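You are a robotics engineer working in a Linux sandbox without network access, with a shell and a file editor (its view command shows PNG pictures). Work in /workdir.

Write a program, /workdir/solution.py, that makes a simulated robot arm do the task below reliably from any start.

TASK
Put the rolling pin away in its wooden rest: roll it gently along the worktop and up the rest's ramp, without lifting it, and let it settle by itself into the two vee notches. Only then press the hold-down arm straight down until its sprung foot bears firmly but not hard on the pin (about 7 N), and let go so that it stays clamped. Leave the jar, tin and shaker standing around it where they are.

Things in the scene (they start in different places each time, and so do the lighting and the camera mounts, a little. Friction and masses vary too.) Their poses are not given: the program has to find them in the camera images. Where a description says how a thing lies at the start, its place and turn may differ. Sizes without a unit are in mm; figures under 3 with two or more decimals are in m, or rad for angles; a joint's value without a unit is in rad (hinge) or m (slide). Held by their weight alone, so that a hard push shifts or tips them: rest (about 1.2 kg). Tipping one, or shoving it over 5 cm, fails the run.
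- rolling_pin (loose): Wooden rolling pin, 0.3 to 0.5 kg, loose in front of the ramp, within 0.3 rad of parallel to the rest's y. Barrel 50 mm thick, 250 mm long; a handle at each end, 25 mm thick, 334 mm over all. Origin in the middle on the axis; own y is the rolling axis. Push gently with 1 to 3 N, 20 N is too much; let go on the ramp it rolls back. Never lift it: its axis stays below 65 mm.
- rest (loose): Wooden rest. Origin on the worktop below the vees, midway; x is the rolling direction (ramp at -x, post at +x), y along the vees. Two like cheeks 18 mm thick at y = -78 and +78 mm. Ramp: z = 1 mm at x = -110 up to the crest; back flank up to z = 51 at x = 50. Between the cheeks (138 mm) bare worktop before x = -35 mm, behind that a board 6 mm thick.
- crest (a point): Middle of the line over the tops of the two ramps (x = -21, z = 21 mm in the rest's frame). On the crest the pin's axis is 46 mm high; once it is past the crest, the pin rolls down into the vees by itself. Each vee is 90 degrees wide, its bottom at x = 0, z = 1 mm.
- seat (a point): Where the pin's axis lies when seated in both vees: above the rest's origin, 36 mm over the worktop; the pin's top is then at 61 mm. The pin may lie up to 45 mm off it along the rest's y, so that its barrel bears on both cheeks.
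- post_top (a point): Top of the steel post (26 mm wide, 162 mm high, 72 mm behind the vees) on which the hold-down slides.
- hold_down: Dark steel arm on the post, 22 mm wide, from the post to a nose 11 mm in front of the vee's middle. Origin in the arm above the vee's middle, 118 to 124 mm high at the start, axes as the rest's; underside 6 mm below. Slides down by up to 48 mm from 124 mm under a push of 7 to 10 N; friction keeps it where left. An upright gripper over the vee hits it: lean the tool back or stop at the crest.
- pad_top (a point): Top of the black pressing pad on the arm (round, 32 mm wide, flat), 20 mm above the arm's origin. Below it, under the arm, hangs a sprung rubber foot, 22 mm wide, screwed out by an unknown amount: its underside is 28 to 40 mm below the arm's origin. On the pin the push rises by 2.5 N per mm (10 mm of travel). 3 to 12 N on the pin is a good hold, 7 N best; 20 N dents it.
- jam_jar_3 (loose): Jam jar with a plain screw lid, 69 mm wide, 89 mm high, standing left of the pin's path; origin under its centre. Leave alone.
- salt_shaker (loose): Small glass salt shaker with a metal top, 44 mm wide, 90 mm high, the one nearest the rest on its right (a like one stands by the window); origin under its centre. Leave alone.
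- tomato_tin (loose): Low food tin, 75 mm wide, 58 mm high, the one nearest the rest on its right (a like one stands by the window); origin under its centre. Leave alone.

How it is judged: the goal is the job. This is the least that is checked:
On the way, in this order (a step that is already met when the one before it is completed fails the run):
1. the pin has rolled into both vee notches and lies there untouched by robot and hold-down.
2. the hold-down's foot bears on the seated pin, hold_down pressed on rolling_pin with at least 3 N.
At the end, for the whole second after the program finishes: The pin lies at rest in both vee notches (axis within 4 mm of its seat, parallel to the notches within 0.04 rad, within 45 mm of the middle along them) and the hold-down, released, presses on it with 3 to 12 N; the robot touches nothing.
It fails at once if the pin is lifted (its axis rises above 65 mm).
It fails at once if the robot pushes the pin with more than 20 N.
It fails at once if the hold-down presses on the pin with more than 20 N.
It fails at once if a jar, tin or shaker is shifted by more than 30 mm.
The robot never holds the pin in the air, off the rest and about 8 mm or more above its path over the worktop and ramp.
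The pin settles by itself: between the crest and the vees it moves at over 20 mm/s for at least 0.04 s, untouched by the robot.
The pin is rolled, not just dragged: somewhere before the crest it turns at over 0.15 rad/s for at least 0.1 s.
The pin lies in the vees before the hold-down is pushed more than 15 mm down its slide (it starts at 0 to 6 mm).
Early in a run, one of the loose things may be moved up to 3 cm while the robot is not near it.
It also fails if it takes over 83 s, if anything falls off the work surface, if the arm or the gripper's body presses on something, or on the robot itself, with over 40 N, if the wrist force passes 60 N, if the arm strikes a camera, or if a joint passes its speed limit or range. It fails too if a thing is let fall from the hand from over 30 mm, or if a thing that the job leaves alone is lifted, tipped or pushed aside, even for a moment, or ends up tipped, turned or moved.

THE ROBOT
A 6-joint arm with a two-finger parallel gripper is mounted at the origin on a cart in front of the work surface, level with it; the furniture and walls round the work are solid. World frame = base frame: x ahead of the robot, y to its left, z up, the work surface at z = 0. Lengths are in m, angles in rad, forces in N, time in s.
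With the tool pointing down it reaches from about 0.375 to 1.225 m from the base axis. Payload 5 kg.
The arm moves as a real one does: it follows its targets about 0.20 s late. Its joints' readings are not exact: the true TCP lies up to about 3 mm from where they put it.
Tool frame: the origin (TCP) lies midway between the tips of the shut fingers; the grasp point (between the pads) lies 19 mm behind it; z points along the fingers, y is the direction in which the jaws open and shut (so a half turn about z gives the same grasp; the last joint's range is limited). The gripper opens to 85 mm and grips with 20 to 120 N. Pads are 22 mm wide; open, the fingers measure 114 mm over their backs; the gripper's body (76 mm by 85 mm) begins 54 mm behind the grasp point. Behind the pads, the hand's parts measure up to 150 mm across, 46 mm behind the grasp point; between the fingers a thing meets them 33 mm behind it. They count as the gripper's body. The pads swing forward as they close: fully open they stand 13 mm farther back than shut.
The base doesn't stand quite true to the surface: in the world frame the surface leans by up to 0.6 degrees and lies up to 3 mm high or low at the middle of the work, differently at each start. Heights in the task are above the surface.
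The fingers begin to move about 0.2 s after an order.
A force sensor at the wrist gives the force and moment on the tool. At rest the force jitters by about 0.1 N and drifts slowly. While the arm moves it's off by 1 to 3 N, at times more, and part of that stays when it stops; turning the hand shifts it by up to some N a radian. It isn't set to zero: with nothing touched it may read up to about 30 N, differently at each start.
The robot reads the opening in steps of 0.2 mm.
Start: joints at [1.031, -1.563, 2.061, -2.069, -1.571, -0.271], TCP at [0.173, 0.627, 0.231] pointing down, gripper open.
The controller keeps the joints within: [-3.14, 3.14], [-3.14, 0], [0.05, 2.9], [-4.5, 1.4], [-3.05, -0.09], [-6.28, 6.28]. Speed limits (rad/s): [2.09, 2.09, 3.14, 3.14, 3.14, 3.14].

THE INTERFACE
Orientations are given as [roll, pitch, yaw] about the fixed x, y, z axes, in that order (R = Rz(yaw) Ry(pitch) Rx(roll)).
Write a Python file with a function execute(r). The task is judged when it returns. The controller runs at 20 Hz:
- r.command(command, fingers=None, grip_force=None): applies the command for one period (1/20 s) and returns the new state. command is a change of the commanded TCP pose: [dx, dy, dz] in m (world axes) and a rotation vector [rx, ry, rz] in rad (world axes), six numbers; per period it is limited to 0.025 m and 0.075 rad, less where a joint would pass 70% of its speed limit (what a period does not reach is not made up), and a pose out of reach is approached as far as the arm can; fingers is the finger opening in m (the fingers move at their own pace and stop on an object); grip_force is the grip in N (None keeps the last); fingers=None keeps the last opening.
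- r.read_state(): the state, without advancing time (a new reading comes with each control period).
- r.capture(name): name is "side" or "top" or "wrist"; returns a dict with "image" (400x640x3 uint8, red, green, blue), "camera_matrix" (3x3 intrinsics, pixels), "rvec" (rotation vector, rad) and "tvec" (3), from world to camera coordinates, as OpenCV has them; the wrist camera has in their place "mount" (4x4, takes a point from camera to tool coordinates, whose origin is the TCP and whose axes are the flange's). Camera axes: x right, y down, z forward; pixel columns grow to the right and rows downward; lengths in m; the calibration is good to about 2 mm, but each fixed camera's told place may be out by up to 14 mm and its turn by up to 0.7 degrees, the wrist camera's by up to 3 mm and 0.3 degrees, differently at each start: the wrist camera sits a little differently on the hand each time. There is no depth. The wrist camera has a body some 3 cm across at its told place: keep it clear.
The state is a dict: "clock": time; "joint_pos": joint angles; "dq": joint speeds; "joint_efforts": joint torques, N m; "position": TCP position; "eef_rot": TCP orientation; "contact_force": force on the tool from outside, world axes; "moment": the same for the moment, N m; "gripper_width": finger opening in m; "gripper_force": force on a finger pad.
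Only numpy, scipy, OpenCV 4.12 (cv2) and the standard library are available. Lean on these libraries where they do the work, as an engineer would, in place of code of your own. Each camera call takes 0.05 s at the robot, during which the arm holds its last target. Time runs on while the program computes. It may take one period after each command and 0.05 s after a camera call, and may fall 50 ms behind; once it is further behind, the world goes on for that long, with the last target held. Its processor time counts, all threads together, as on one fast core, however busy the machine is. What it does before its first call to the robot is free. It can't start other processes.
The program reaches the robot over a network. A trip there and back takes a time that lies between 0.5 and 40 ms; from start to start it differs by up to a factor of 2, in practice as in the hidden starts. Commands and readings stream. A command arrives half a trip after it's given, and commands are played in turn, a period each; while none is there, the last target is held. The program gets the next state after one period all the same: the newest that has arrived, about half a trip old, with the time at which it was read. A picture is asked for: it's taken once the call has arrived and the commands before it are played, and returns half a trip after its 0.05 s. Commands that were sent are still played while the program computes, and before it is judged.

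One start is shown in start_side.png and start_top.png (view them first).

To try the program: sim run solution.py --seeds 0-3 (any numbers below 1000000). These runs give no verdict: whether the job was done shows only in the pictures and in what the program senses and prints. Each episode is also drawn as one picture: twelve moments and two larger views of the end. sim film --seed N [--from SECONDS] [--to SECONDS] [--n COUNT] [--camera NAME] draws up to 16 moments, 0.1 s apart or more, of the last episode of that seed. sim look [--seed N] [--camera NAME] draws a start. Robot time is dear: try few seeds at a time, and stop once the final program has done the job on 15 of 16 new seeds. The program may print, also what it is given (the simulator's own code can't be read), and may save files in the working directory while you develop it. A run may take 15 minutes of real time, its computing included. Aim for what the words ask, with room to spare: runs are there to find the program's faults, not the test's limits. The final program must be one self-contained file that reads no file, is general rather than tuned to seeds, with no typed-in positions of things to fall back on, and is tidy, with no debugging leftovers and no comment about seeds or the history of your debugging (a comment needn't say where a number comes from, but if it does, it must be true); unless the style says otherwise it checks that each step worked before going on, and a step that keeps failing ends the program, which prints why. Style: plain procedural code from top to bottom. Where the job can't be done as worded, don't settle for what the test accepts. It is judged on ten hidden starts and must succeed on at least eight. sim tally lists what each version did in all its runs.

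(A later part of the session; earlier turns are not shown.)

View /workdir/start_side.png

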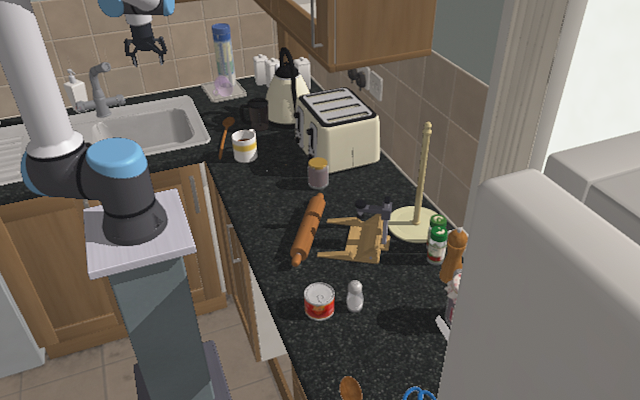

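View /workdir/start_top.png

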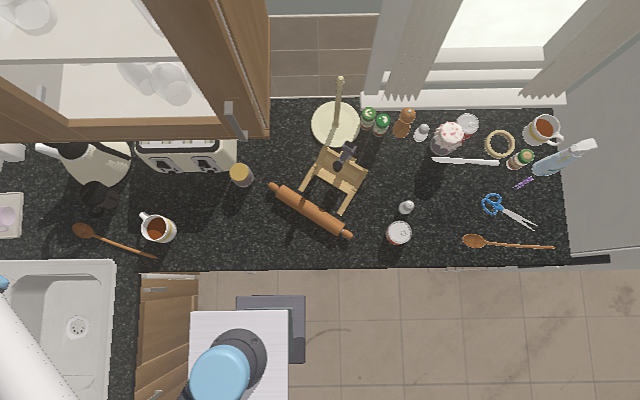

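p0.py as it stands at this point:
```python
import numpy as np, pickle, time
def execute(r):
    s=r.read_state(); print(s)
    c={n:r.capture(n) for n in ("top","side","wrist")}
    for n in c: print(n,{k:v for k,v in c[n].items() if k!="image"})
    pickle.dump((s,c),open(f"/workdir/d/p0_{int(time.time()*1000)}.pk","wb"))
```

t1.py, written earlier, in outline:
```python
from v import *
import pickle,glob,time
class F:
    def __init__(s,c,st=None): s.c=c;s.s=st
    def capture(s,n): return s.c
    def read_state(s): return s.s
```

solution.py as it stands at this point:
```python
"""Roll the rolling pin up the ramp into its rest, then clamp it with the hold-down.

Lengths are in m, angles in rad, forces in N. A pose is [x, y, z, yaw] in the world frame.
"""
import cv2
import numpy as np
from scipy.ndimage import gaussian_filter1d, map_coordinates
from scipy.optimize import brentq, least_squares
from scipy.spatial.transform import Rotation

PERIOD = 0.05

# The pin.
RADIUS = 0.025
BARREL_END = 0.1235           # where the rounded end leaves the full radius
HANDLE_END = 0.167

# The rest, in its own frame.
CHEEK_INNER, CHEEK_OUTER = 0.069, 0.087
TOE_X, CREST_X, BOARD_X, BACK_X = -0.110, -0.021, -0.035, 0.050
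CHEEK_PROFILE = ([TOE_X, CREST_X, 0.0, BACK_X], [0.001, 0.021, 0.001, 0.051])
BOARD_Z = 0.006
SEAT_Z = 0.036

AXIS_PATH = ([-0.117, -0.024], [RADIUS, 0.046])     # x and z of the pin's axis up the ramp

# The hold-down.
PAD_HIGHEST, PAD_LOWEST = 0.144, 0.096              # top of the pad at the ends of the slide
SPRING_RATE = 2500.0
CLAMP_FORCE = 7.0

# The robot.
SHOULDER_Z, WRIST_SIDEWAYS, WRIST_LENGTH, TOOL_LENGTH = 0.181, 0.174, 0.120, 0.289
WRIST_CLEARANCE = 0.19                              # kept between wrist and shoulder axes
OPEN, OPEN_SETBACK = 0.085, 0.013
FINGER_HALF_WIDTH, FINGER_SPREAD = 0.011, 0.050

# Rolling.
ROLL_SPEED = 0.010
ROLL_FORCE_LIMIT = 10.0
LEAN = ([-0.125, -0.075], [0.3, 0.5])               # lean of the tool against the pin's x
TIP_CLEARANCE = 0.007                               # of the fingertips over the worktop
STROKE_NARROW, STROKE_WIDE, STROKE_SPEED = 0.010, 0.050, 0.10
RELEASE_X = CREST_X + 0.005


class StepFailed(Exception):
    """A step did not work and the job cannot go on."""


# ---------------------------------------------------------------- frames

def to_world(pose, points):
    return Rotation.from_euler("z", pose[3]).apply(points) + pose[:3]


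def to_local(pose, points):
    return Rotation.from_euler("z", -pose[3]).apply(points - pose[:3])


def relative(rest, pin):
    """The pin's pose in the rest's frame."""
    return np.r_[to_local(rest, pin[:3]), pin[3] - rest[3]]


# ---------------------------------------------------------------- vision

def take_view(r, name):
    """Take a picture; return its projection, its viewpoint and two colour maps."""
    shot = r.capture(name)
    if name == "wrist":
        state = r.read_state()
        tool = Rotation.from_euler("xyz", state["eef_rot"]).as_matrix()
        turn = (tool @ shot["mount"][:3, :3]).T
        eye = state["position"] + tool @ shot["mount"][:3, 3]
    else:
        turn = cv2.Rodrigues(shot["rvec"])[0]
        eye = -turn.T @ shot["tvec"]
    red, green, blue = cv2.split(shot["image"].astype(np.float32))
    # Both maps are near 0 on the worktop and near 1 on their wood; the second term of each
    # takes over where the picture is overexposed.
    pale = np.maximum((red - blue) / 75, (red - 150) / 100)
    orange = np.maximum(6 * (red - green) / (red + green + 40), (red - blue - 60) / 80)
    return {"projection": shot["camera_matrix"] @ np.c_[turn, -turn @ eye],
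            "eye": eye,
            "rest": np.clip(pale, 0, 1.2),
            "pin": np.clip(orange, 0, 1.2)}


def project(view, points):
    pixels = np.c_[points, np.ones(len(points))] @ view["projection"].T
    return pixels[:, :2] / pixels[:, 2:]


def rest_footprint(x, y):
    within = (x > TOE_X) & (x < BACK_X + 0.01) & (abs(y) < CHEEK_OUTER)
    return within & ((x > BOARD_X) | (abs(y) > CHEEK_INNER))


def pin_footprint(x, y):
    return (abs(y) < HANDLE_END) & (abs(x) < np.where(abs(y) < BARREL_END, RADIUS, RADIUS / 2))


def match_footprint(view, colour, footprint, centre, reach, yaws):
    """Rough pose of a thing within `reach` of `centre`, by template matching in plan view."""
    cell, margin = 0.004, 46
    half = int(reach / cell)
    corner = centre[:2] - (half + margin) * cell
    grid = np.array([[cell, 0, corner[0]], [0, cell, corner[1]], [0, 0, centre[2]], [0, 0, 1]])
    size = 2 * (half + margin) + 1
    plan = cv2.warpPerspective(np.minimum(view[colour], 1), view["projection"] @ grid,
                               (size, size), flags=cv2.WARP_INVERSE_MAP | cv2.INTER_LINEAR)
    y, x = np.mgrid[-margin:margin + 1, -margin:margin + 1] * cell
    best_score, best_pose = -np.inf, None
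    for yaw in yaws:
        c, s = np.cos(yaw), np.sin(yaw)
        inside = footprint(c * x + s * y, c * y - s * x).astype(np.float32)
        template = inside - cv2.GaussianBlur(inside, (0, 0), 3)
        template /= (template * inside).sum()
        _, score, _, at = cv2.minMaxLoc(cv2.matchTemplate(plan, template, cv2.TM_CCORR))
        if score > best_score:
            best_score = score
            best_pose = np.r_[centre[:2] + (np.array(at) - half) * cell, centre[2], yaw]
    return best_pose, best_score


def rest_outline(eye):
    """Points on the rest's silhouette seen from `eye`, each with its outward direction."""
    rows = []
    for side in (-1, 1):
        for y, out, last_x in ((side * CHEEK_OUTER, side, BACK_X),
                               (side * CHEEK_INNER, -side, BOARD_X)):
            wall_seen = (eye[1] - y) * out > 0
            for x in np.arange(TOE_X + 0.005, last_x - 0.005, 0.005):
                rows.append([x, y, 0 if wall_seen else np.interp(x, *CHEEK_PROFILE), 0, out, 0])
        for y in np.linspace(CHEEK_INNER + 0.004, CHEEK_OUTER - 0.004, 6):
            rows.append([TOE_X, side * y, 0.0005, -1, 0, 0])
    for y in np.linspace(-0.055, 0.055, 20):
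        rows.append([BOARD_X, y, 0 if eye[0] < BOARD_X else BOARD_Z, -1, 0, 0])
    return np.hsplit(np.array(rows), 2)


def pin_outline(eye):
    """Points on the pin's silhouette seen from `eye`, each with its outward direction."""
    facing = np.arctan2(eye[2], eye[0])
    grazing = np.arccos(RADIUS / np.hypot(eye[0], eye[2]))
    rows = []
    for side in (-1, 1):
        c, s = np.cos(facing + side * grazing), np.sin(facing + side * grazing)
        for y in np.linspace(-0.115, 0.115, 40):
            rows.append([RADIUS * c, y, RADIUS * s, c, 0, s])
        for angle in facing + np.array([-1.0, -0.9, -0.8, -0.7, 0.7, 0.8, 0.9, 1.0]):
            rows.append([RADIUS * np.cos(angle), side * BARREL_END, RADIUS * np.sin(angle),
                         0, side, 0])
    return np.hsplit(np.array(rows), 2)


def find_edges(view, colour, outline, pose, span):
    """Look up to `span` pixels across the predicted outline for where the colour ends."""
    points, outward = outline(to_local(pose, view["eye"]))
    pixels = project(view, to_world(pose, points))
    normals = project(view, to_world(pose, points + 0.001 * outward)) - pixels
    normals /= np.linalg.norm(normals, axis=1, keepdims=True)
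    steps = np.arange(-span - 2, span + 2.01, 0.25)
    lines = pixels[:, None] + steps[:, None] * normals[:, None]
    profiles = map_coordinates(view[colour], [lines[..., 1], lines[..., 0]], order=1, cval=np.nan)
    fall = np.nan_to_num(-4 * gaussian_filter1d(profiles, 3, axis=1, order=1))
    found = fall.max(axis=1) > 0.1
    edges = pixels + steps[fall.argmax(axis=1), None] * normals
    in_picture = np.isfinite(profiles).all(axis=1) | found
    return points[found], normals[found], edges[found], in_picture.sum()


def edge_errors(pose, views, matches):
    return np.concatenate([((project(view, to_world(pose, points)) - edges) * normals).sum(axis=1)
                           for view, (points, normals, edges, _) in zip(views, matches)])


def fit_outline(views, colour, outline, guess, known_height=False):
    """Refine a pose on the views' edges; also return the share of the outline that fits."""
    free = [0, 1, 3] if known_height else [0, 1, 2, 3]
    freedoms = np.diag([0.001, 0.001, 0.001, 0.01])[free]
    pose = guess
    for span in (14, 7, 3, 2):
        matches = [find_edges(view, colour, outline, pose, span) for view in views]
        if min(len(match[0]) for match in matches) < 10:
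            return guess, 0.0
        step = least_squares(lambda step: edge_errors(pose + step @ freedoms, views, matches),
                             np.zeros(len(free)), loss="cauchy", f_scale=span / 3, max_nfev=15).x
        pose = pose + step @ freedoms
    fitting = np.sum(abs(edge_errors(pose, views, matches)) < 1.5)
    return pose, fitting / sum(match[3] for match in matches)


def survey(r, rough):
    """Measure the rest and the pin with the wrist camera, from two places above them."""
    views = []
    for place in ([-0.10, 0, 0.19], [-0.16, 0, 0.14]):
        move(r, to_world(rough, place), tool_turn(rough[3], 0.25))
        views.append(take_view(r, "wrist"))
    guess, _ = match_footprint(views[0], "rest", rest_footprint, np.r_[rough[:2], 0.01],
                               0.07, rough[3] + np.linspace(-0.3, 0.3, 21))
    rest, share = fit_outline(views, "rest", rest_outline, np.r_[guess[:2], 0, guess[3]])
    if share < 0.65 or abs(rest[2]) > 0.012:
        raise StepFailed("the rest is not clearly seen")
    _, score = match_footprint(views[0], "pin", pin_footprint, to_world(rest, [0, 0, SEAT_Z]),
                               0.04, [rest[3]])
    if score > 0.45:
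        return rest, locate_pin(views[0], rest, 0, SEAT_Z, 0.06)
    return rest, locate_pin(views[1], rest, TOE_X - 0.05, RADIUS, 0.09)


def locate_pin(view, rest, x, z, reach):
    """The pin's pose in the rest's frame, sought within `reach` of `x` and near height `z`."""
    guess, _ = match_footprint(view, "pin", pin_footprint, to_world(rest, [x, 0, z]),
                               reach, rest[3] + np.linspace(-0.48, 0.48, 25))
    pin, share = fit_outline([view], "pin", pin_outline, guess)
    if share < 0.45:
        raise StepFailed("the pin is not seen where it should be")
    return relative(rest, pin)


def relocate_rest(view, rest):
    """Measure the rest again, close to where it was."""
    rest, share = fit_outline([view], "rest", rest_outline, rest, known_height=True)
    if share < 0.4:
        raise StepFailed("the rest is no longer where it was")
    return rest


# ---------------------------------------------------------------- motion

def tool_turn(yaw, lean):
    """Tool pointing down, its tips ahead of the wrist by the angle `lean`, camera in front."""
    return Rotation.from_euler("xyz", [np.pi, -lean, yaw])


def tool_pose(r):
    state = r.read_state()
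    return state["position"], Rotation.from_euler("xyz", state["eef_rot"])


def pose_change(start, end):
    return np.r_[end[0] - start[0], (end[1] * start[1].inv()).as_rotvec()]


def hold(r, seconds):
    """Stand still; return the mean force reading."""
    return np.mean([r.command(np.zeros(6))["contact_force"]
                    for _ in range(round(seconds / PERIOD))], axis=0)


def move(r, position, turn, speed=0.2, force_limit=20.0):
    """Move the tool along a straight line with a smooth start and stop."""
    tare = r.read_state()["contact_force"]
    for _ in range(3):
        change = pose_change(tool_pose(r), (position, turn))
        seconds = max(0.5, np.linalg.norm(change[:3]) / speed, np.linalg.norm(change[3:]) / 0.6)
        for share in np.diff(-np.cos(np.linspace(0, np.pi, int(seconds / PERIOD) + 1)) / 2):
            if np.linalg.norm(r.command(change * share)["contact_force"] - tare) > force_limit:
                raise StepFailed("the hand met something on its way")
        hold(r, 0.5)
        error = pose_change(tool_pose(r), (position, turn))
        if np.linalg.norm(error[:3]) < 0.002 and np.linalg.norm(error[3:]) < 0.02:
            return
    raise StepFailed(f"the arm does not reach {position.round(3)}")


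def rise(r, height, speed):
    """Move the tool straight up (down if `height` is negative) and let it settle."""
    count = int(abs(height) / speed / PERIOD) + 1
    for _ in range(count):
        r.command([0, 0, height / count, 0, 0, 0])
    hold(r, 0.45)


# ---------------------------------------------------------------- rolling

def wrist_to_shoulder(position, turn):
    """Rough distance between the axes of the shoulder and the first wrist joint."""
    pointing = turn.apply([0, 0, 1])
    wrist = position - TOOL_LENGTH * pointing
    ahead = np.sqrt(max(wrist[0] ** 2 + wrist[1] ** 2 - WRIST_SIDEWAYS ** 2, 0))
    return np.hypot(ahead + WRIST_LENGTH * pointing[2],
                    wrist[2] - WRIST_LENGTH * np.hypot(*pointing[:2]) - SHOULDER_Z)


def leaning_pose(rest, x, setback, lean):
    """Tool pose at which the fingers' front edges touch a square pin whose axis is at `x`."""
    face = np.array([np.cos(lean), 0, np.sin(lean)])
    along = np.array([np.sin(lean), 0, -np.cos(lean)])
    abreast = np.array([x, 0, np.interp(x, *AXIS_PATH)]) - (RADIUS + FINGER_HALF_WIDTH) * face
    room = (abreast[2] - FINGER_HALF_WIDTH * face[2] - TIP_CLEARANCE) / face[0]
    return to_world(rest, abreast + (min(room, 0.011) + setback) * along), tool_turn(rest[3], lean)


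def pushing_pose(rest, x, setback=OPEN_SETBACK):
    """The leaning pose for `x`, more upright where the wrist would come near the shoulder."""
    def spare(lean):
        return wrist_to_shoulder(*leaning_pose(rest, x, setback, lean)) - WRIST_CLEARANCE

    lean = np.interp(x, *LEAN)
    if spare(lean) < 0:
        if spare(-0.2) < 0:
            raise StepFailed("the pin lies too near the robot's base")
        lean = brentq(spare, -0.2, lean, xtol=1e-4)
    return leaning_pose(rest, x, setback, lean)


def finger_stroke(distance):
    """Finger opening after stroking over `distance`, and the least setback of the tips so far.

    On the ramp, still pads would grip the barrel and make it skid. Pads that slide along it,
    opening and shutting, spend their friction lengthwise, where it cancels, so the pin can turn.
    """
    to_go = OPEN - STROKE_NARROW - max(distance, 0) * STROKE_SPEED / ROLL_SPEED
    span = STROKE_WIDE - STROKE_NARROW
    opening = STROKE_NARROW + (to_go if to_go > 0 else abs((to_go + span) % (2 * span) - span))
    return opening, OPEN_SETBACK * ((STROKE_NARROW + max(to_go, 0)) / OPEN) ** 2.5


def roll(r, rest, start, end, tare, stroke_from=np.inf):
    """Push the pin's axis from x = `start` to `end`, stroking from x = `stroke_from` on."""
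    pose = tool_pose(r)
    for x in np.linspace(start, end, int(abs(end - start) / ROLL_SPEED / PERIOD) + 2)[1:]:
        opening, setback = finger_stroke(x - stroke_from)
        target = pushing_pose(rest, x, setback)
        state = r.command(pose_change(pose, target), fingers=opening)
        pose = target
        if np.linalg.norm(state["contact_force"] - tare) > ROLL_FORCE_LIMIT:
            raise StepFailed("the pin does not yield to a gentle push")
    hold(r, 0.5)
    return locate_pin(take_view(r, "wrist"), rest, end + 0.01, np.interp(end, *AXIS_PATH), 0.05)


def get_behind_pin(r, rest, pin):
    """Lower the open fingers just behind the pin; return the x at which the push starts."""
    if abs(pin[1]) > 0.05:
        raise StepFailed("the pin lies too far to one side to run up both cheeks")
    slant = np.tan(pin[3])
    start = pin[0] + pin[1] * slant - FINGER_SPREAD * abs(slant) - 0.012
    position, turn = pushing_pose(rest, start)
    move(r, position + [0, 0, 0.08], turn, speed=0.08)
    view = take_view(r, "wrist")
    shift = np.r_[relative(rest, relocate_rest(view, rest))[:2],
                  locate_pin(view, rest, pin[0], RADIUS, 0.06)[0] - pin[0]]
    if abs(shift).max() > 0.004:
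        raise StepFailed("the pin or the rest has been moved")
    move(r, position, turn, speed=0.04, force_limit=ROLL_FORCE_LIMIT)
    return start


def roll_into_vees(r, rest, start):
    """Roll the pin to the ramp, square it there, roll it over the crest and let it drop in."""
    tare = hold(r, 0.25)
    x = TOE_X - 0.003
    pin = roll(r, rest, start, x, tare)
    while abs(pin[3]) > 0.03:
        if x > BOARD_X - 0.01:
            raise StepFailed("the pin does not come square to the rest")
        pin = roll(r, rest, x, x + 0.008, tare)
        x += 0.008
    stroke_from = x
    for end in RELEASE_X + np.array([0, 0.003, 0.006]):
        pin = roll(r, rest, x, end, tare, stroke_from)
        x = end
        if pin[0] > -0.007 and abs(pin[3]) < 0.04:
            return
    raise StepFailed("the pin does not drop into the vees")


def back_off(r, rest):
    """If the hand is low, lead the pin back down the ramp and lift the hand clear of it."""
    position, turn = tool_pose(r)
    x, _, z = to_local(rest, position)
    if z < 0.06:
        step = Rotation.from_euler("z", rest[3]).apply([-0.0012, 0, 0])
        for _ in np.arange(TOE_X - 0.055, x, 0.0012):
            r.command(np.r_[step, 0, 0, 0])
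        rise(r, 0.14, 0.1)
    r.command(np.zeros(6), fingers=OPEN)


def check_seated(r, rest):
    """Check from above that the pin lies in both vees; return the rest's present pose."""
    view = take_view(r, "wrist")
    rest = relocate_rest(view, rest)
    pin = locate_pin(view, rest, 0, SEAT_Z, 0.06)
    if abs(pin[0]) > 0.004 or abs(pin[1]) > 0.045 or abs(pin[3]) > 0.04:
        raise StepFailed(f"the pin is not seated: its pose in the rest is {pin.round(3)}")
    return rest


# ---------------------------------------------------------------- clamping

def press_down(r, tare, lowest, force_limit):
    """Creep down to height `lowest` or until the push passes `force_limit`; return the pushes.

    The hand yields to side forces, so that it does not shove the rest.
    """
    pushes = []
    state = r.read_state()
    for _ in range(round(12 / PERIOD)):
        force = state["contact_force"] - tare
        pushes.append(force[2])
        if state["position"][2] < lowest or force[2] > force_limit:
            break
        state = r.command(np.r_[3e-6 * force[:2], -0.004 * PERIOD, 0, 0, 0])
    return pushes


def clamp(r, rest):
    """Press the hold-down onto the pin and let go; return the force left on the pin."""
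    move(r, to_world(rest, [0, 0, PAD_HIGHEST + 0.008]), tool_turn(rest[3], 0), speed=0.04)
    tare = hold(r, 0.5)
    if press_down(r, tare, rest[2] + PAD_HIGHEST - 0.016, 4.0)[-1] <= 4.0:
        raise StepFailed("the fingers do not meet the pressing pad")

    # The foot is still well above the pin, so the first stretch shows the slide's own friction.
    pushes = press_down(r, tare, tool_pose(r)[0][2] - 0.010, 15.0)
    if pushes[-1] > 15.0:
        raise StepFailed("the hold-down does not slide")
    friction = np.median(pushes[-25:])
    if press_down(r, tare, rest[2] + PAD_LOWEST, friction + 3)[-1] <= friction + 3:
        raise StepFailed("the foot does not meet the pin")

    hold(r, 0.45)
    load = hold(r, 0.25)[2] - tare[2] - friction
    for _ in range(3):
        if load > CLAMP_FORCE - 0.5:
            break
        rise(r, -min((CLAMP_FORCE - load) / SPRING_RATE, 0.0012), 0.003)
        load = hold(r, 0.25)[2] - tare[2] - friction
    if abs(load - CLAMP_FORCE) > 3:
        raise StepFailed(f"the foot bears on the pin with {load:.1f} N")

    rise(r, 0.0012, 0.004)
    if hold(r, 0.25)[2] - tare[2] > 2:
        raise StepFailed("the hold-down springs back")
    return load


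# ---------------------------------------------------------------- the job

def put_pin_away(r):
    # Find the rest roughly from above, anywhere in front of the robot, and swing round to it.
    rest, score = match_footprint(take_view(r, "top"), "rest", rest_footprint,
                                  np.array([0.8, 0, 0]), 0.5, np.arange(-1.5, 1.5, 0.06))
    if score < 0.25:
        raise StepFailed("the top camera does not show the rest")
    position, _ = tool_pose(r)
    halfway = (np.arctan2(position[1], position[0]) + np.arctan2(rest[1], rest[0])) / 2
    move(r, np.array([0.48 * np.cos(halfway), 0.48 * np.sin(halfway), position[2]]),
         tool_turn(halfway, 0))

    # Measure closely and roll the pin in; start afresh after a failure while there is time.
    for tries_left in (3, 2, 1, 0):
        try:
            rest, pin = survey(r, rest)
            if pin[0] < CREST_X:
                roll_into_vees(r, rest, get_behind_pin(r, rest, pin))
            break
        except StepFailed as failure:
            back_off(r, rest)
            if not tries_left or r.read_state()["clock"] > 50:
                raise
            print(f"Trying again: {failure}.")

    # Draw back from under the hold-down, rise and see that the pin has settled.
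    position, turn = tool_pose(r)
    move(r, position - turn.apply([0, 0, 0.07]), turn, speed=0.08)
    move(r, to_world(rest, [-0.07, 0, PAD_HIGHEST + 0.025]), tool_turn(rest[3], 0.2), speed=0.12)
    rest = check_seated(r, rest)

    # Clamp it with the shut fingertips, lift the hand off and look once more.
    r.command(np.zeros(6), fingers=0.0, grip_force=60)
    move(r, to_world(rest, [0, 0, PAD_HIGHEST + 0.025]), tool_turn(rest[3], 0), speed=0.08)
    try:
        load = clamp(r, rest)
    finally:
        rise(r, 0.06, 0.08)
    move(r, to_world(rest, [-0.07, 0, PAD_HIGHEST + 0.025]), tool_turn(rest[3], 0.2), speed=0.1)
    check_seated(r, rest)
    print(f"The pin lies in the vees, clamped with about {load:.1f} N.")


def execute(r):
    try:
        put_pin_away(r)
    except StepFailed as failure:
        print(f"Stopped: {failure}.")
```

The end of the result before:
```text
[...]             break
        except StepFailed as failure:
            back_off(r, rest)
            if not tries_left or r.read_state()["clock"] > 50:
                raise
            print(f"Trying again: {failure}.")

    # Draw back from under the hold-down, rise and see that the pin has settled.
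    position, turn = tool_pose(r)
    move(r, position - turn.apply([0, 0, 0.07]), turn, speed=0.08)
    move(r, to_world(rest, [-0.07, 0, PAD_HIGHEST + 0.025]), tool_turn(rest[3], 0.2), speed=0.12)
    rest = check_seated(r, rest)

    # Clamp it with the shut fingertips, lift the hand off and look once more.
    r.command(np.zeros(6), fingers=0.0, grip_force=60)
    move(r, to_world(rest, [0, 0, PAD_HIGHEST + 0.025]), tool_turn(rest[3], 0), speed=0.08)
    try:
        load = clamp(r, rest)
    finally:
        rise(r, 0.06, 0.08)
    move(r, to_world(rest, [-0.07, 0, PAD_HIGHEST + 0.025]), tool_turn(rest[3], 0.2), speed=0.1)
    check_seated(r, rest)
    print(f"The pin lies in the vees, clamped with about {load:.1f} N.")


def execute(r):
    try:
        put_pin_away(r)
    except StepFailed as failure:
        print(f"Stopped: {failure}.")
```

```bash
cd /workdir; python3 - <<'E'
s=open('solution.py').read()
def rep(a,b):
    global s
    assert s.count(a)==1,a
    s=s.replace(a,b)
rep('0.1235           # where the rounded end leaves the full radius','0.1235                                 # half the barrel, less its rounded edge')
rep('SEAT_Z = 0.036\n\n','SEAT_Z = 0.036\n')
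rep('from above, anywhere in front of the robot, and swing','with the top camera and swing')
rep('''    position, turn = tool_pose(r)
    x, _, z = to_local(rest, position)''','''    x, _, z = to_local(rest, tool_pose(r)[0])''')
rep('A step did not work and the job cannot go on.','A step did not work; the message says why.')
rep('''stroking from x = `stroke_from` on."""''','''stroking from x = `stroke_from` on.

    Return the pin's pose in the rest's frame as it is then seen.
    """''')
open('solution.py','w').write(s)
E
sim run solution.py --seeds 100-103; sim run solution.py --seeds 104-107
```

```text
seed 100: ran (51.65 s, 0.2 s of it while the program computed)
  peaks (forces smoothed over 0.04 s; joint_speed as a share of its limit): {'wrist_N': 16.68, 'joint_speed': 0.44}
  printed:
    The pin lies in the vees, clamped with about 6.9 N.
seed 101: stopped at 31.41 s: the arm or the gripper's body pressed on something with over 40 N (arm wrist2 on pelmet_c0) (31.41 s, 0.06 s of it while the program computed)
  peaks (forces smoothed over 0.04 s; joint_speed as a share of its limit): {'wrist_N': 2.01, 'joint_speed': 0.46}
seed 102: ran (49.77 s, 0.12 s of it while the program computed)
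  peaks (forces smoothed over 0.04 s; joint_speed as a share of its limit): {'wrist_N': 16.69, 'joint_speed': 0.47}
  printed:
    The pin lies in the vees, clamped with about 6.7 N.
seed 103: ran (53.04 s, 0.08 s of it while the program computed)
  peaks (forces smoothed over 0.04 s; joint_speed as a share of its limit): {'wrist_N': 16.4, 'joint_speed': 0.39}
  printed:
    The pin lies in the vees, clamped with about 6.8 N.
seed 100 drawn, picture: /workdir/pics/film_16_100.png
seed 101 drawn, picture: /workdir/pics/film_16_101.png
seed 102 drawn, picture: /workdir/pics/film_16_102.png
seed 103 drawn, picture: /workdir/pics/film_16_103.png
4 run
seed 104: ran (48.92 s, 0.06 s of it while the program computed)
  peaks (forces smoothed over 0.04 s; joint_speed as a share of its limit): {'wrist_N': 16.62, 'joint_speed': 0.48}
  printed:
    The pin lies in the vees, clamped with about 6.7 N.
seed 105: ran (51.48 s, 0.12 s of it while the program computed)
  peaks (forces smoothed over 0.04 s; joint_speed as a share of its limit): {'wrist_N': 16.64, 'joint_speed': 0.42}
  printed:
    The pin lies in the vees, clamped with about 6.7 N.
seed 106: ran (53.53 s, 0.12 s of it while the program computed)
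  peaks (forces smoothed over 0.04 s; joint_speed as a share of its limit): {'wrist_N': 16.65, 'joint_speed': 0.45}
  printed:
    The pin lies in the vees, clamped with about 6.8 N.
seed 107: ran (52.35 s, 0.16 s of it while the program computed)
  peaks (forces smoothed over 0.04 s; joint_speed as a share of its limit): {'wrist_N': 16.54, 'joint_speed': 0.39}
  printed:
    The pin lies in the vees, clamped with about 6.9 N.
seed 104 drawn, picture: /workdir/pics/film_20_104.png
seed 105 drawn, picture: /workdir/pics/film_20_105.png
seed 106 drawn, picture: /workdir/pics/film_20_106.png
seed 107 drawn, picture: /workdir/pics/film_20_107.png
4 run
```

View /workdir/pics/film_16_101.png

```bash
cd /workdir; sim run p0.py --seeds 101 >/dev/null; cat > cup.py <<'E'
from solution import *
import pickle,glob
from t1 import F
np.set_printoptions(precision=3,suppress=True)
C=[pickle.load(open(f,'rb'))[1] for f in sorted(glob.glob('d/p0*'))[-1:]]+[dict(zip(('top','side'),pickle.load(open(f,'rb'))[:2])) for f in sorted(glob.glob('d/p1*'))]
print(match_footprint(take_view(F(C[0]['top']),'top'),'rest',rest_footprint,np.array([.8,0,0]),.5,np.arange(-1.5,1.5,.06)))
pickle.dump(C,open('d/cams.pk','wb'))
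cv2.imwrite('m.png',cv2.resize(np.vstack([np.hstack([c['top']['image'][80:170,210:300,::-1] for c in C]),np.hstack([c['side']['image'][10:100,290:380,::-1] for c in C])]),None,fx=5,fy=5,interpolation=cv2.INTER_CUBIC))
E
python3 cup.py
```

View /workdir/m.png

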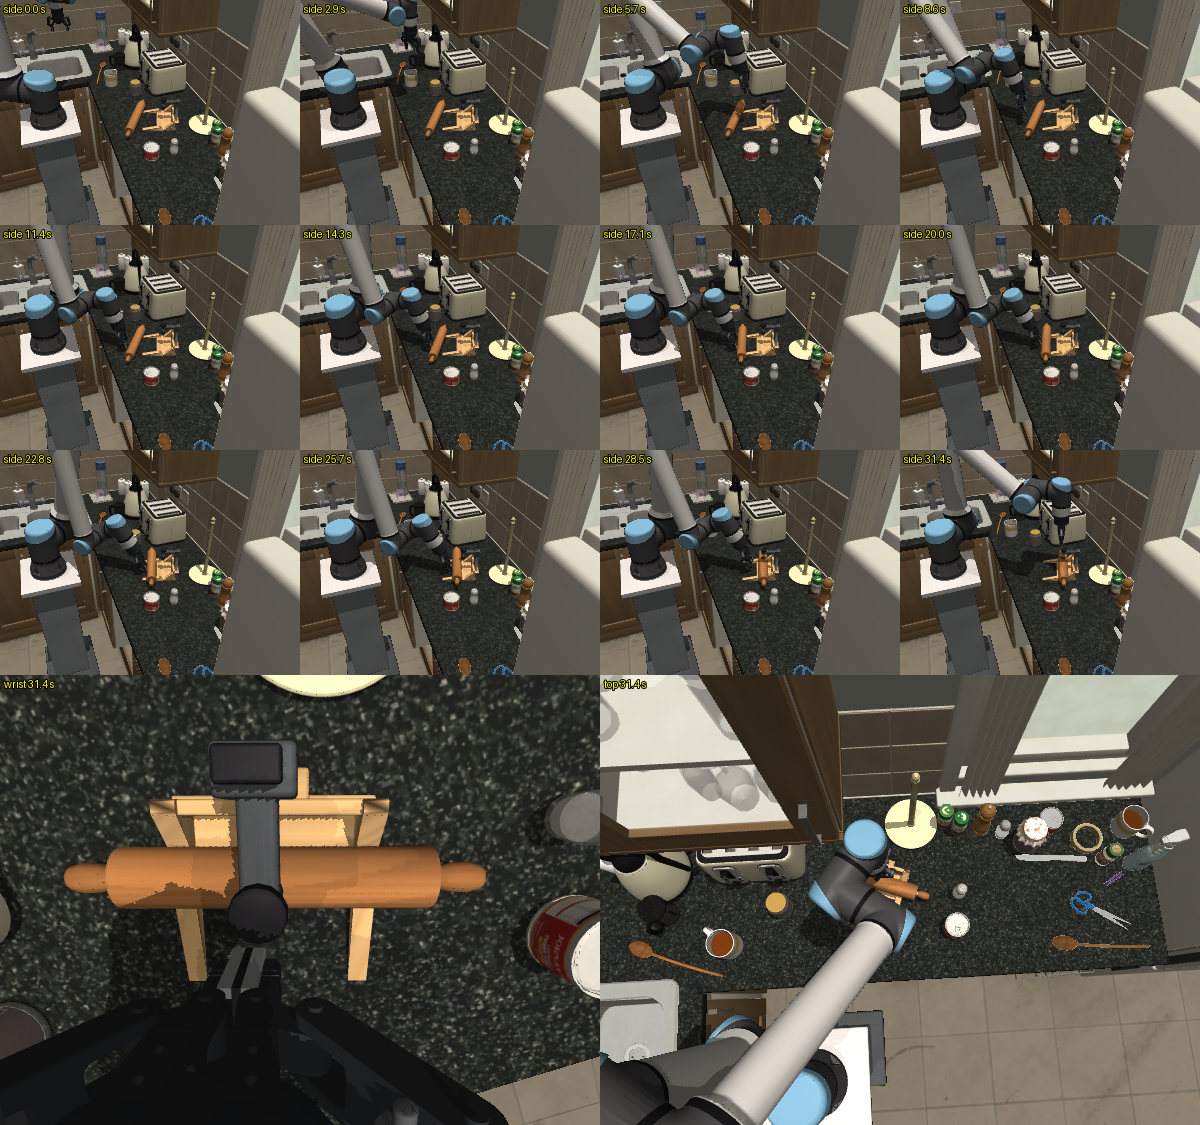

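```text
(array([ 0.6 , -0.22,  0.  , -0.36]), 0.5372177362442017)
```

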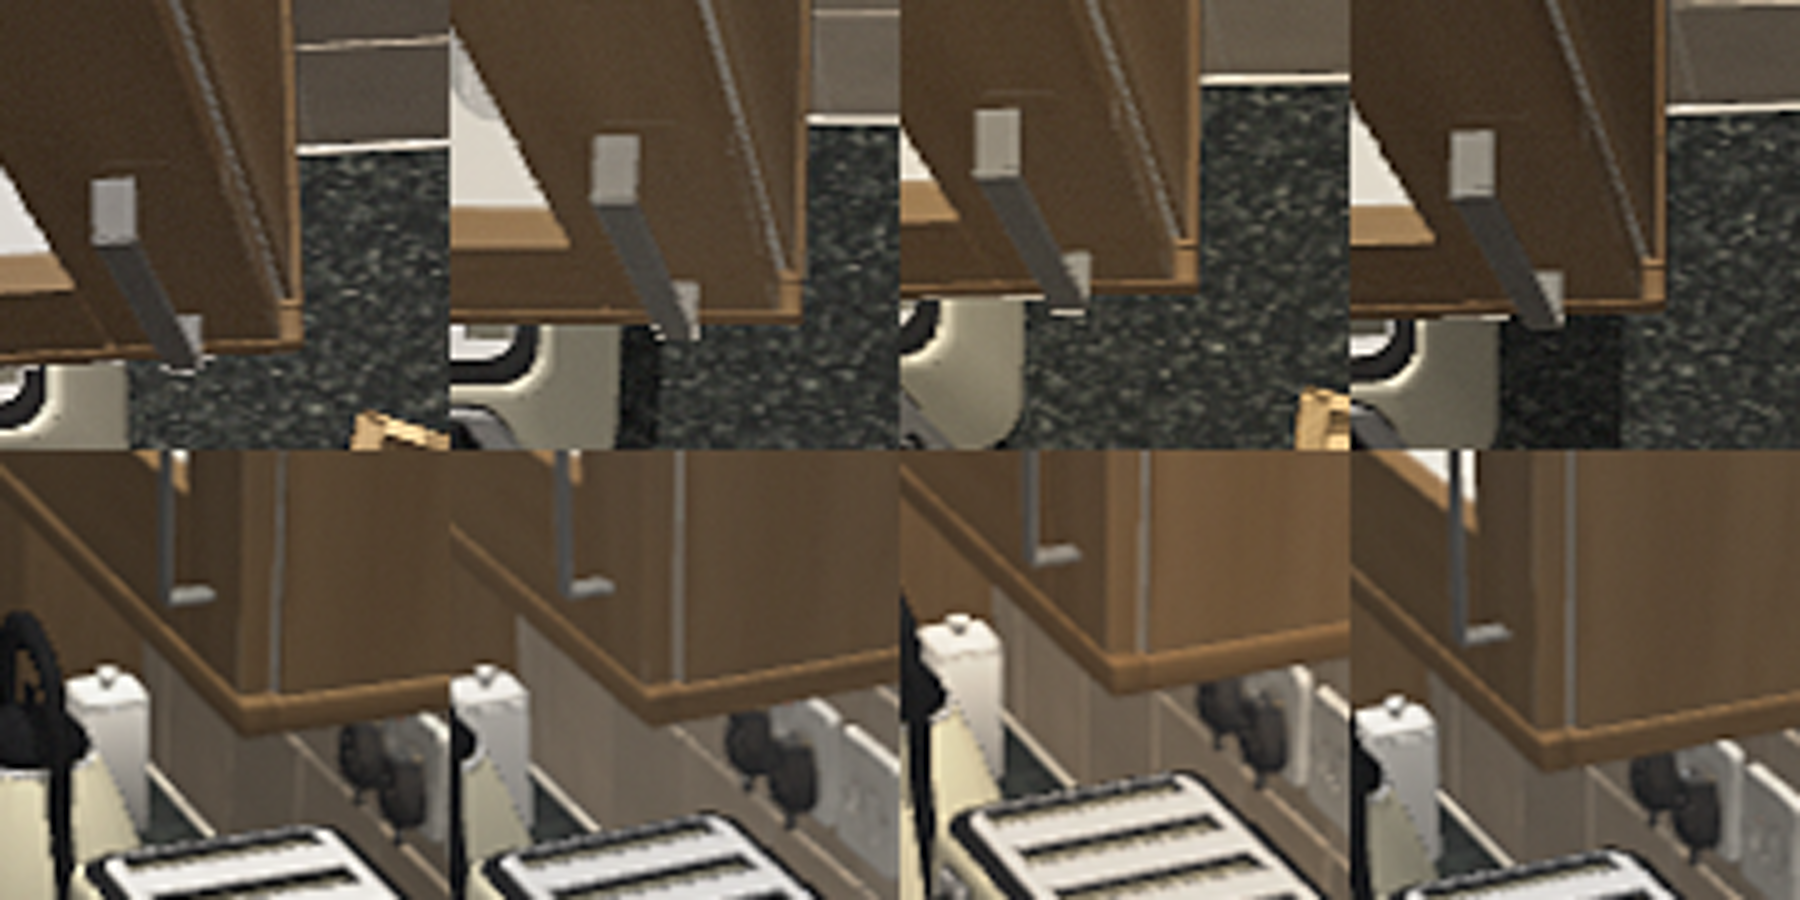

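```bash
cd /workdir; python3 - <<'E'
s=open('solution.py').read()
def rep(a,b):
    global s
    assert s.count(a)==1,a
    s=s.replace(a,b)
rep('''RELEASE_X = CREST_X + 0.005
''','''RELEASE_X = CREST_X + 0.005

# Pressing: the tool leans away from the wall, which keeps the wrist clear of the wall cupboard.
PRESS_YAW, PRESS_LEAN = 0.2, 0.4
''')
rep('''    views = []
    for place in ([-0.10, 0, 0.19], [-0.16, 0, 0.14]):
        move(r, to_world(rough, place), tool_turn(rough[3], 0.25))
        views.append(take_view(r, "wrist"))
''','''    views = [view_rest(r, rough, speed=0.2)]
    move(r, to_world(rough, [-0.16, 0, 0.14]), tool_turn(rough[3], 0.25), speed=0.1)
    views.append(take_view(r, "wrist"))
''')
rep('''def survey(''','''def view_rest(r, rest, speed):
    """Take a wrist picture of the whole rest from above the foot of its ramp."""
    move(r, to_world(rest, [TOE_X, 0, 0.175]), tool_turn(rest[3], 0.37), speed)
    return take_view(r, "wrist")


def survey(''')
rep('''    view = take_view(r, "wrist")
    rest = relocate_rest(view, rest)
''','''    view = view_rest(r, rest, speed=0.1)
    rest = relocate_rest(view, rest)
''')
rep('''    move(r, to_world(rest, [-0.07, 0, PAD_HIGHEST + 0.025]), tool_turn(rest[3], 0.2), speed=0.12)
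''','')
rep('''    move(r, to_world(rest, [-0.07, 0, PAD_HIGHEST + 0.025]), tool_turn(rest[3], 0.2), speed=0.1)
''','')
rep('to_world(rest, [0, 0, PAD_HIGHEST + 0.025]), tool_turn(rest[3], 0), speed=0.08','*pressing_pose(rest, PAD_HIGHEST + 0.022), speed=0.08')
rep('to_world(rest, [0, 0, PAD_HIGHEST + 0.008]), tool_turn(rest[3], 0), speed=0.04','*pressing_pose(rest, PAD_HIGHEST + 0.008), speed=0.04')
rep('''def press_down(''','''def pressing_pose(rest, height):
    """Tool pose that puts the lower edge of the shut fingertips at `height` over the vees."""
    turn = tool_turn(PRESS_YAW, PRESS_LEAN)
    return to_world(rest, [0, 0, height]) + turn.apply([FINGER_HALF_WIDTH, 0, 0]), turn


def press_down(''')
open('solution.py','w').write(s)
E
cat > clr.py <<'E'
from solution import *
import pickle,itertools
from t1 import F
C=pickle.load(open('d/cams.pk','rb'));X=[]
for c,a,b in zip(C,[(302,345),(350,322),(297,288),(315,308)],[(240,262),(195,250),(210,220),(185,298)]):
    x=cv2.triangulatePoints(*[take_view(F(c[n]),n)['projection'] for n in('top','side')],np.array(a)/5+[209.5,79.5],np.array(b)/5+[289.5,9.5]);X.append(x[:3,0]/x[3])
print(np.round(X,3));K=np.mean(X,0)
def d(p,R):
    w=p-TOOL_LENGTH*R.apply([0,0,1]);return min(np.hypot(max(K[0]-w[0],0),max(K[1]-w[1],0)),np.hypot(K[0]-.025-w[0],K[1]+.05-w[1]))
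def path(a,b):
    c=pose_change(a,b);return min(d(a[0]+t*c[:3],Rotation.from_rotvec(t*c[3:])*a[1]) for t in np.linspace(0,1,30))
print('old',d(np.array([.6,-.22,.169]),tool_turn(0,0)))
for xy,yaw in itertools.product([(.6,-.22),(.63,-.2),(.64,-.25),(.56,-.17)],[-.15,-.65]):
    rest=np.r_[xy,0,yaw];L=(to_world(rest,[TOE_X,0,.175]),tool_turn(yaw,.37));h=(1.3+np.arctan2(xy[1],xy[0]))/2
    print(xy,yaw,round(path((np.array([.48*np.cos(h),.48*np.sin(h),.23]),tool_turn(h,0)),L),3),round(path(L,pressing_pose(rest,.166)),3))
E
python3 clr.py; cat solution.py wrap.py creep.py > dev.py; sim run dev.py --seeds 101; sim film --seed 101 --from 30 --to 46 --n 8 --camera wrist; sim film --seed 101 --from 30 --to 46 --n 4 --camera top
```

```text
[[ 0.569 -0.156  0.464]
 [ 0.578 -0.158  0.471]
 [ 0.588 -0.145  0.452]
 [ 0.579 -0.159  0.485]]
old 0.06539757612097588
(0.6, -0.22) -0.15 0.151 0.116
(0.6, -0.22) -0.65 0.125 0.113
(0.63, -0.2) -0.15 0.136 0.082
(0.63, -0.2) -0.65 0.1 0.077
(0.64, -0.25) -0.15 0.127 0.121
(0.64, -0.25) -0.65 0.086 0.085
(0.56, -0.17) -0.15 0.158 0.124
(0.56, -0.17) -0.65 0.158 0.124
seed 101: ran (48.94 s, 0.05 s of it while the program computed)
  peaks (forces smoothed over 0.04 s; joint_speed as a share of its limit): {'wrist_N': 16.35, 'joint_speed': 0.34}
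  printed:
    locate_pin [-0.1497 -0.0053  0.0232 -0.2198]
    locate_pin [-0.1499 -0.0052  0.0229 -0.2201]
    locate_pin [-0.1152 -0.0129  0.0235  0.0026]
    locate_pin [-0.001  -0.0062  0.0348  0.0013]
    locate_pin [-0.0002 -0.0025  0.0359  0.0004]
    Stopped: the hold-down springs back.
    shares [0.96, 0.94, 0.81, 1.0, 0.93, 0.85, 0.83, 0.95] top (array([ 0.6 , -0.22,  0.  , -0.36]), 0.5372177362442017)
    rest [ 0.5897 -0.2137 -0.     -0.3618] [array([-0.0002,  0.0001,  0.    ,  0.0009])]
    pin at t=0 [-0.1572 -0.0075  0.015  -0.22  ]
    roll maxF 2.5 side 2.4; clamp maxF 16.5 side 5.9; elbow 2.83
seed 101 drawn, picture: /workdir/pics/film_22_101.png
1 run
picture: /workdir/pics/part_1_101.png
picture: /workdir/pics/part_2_101.png
```

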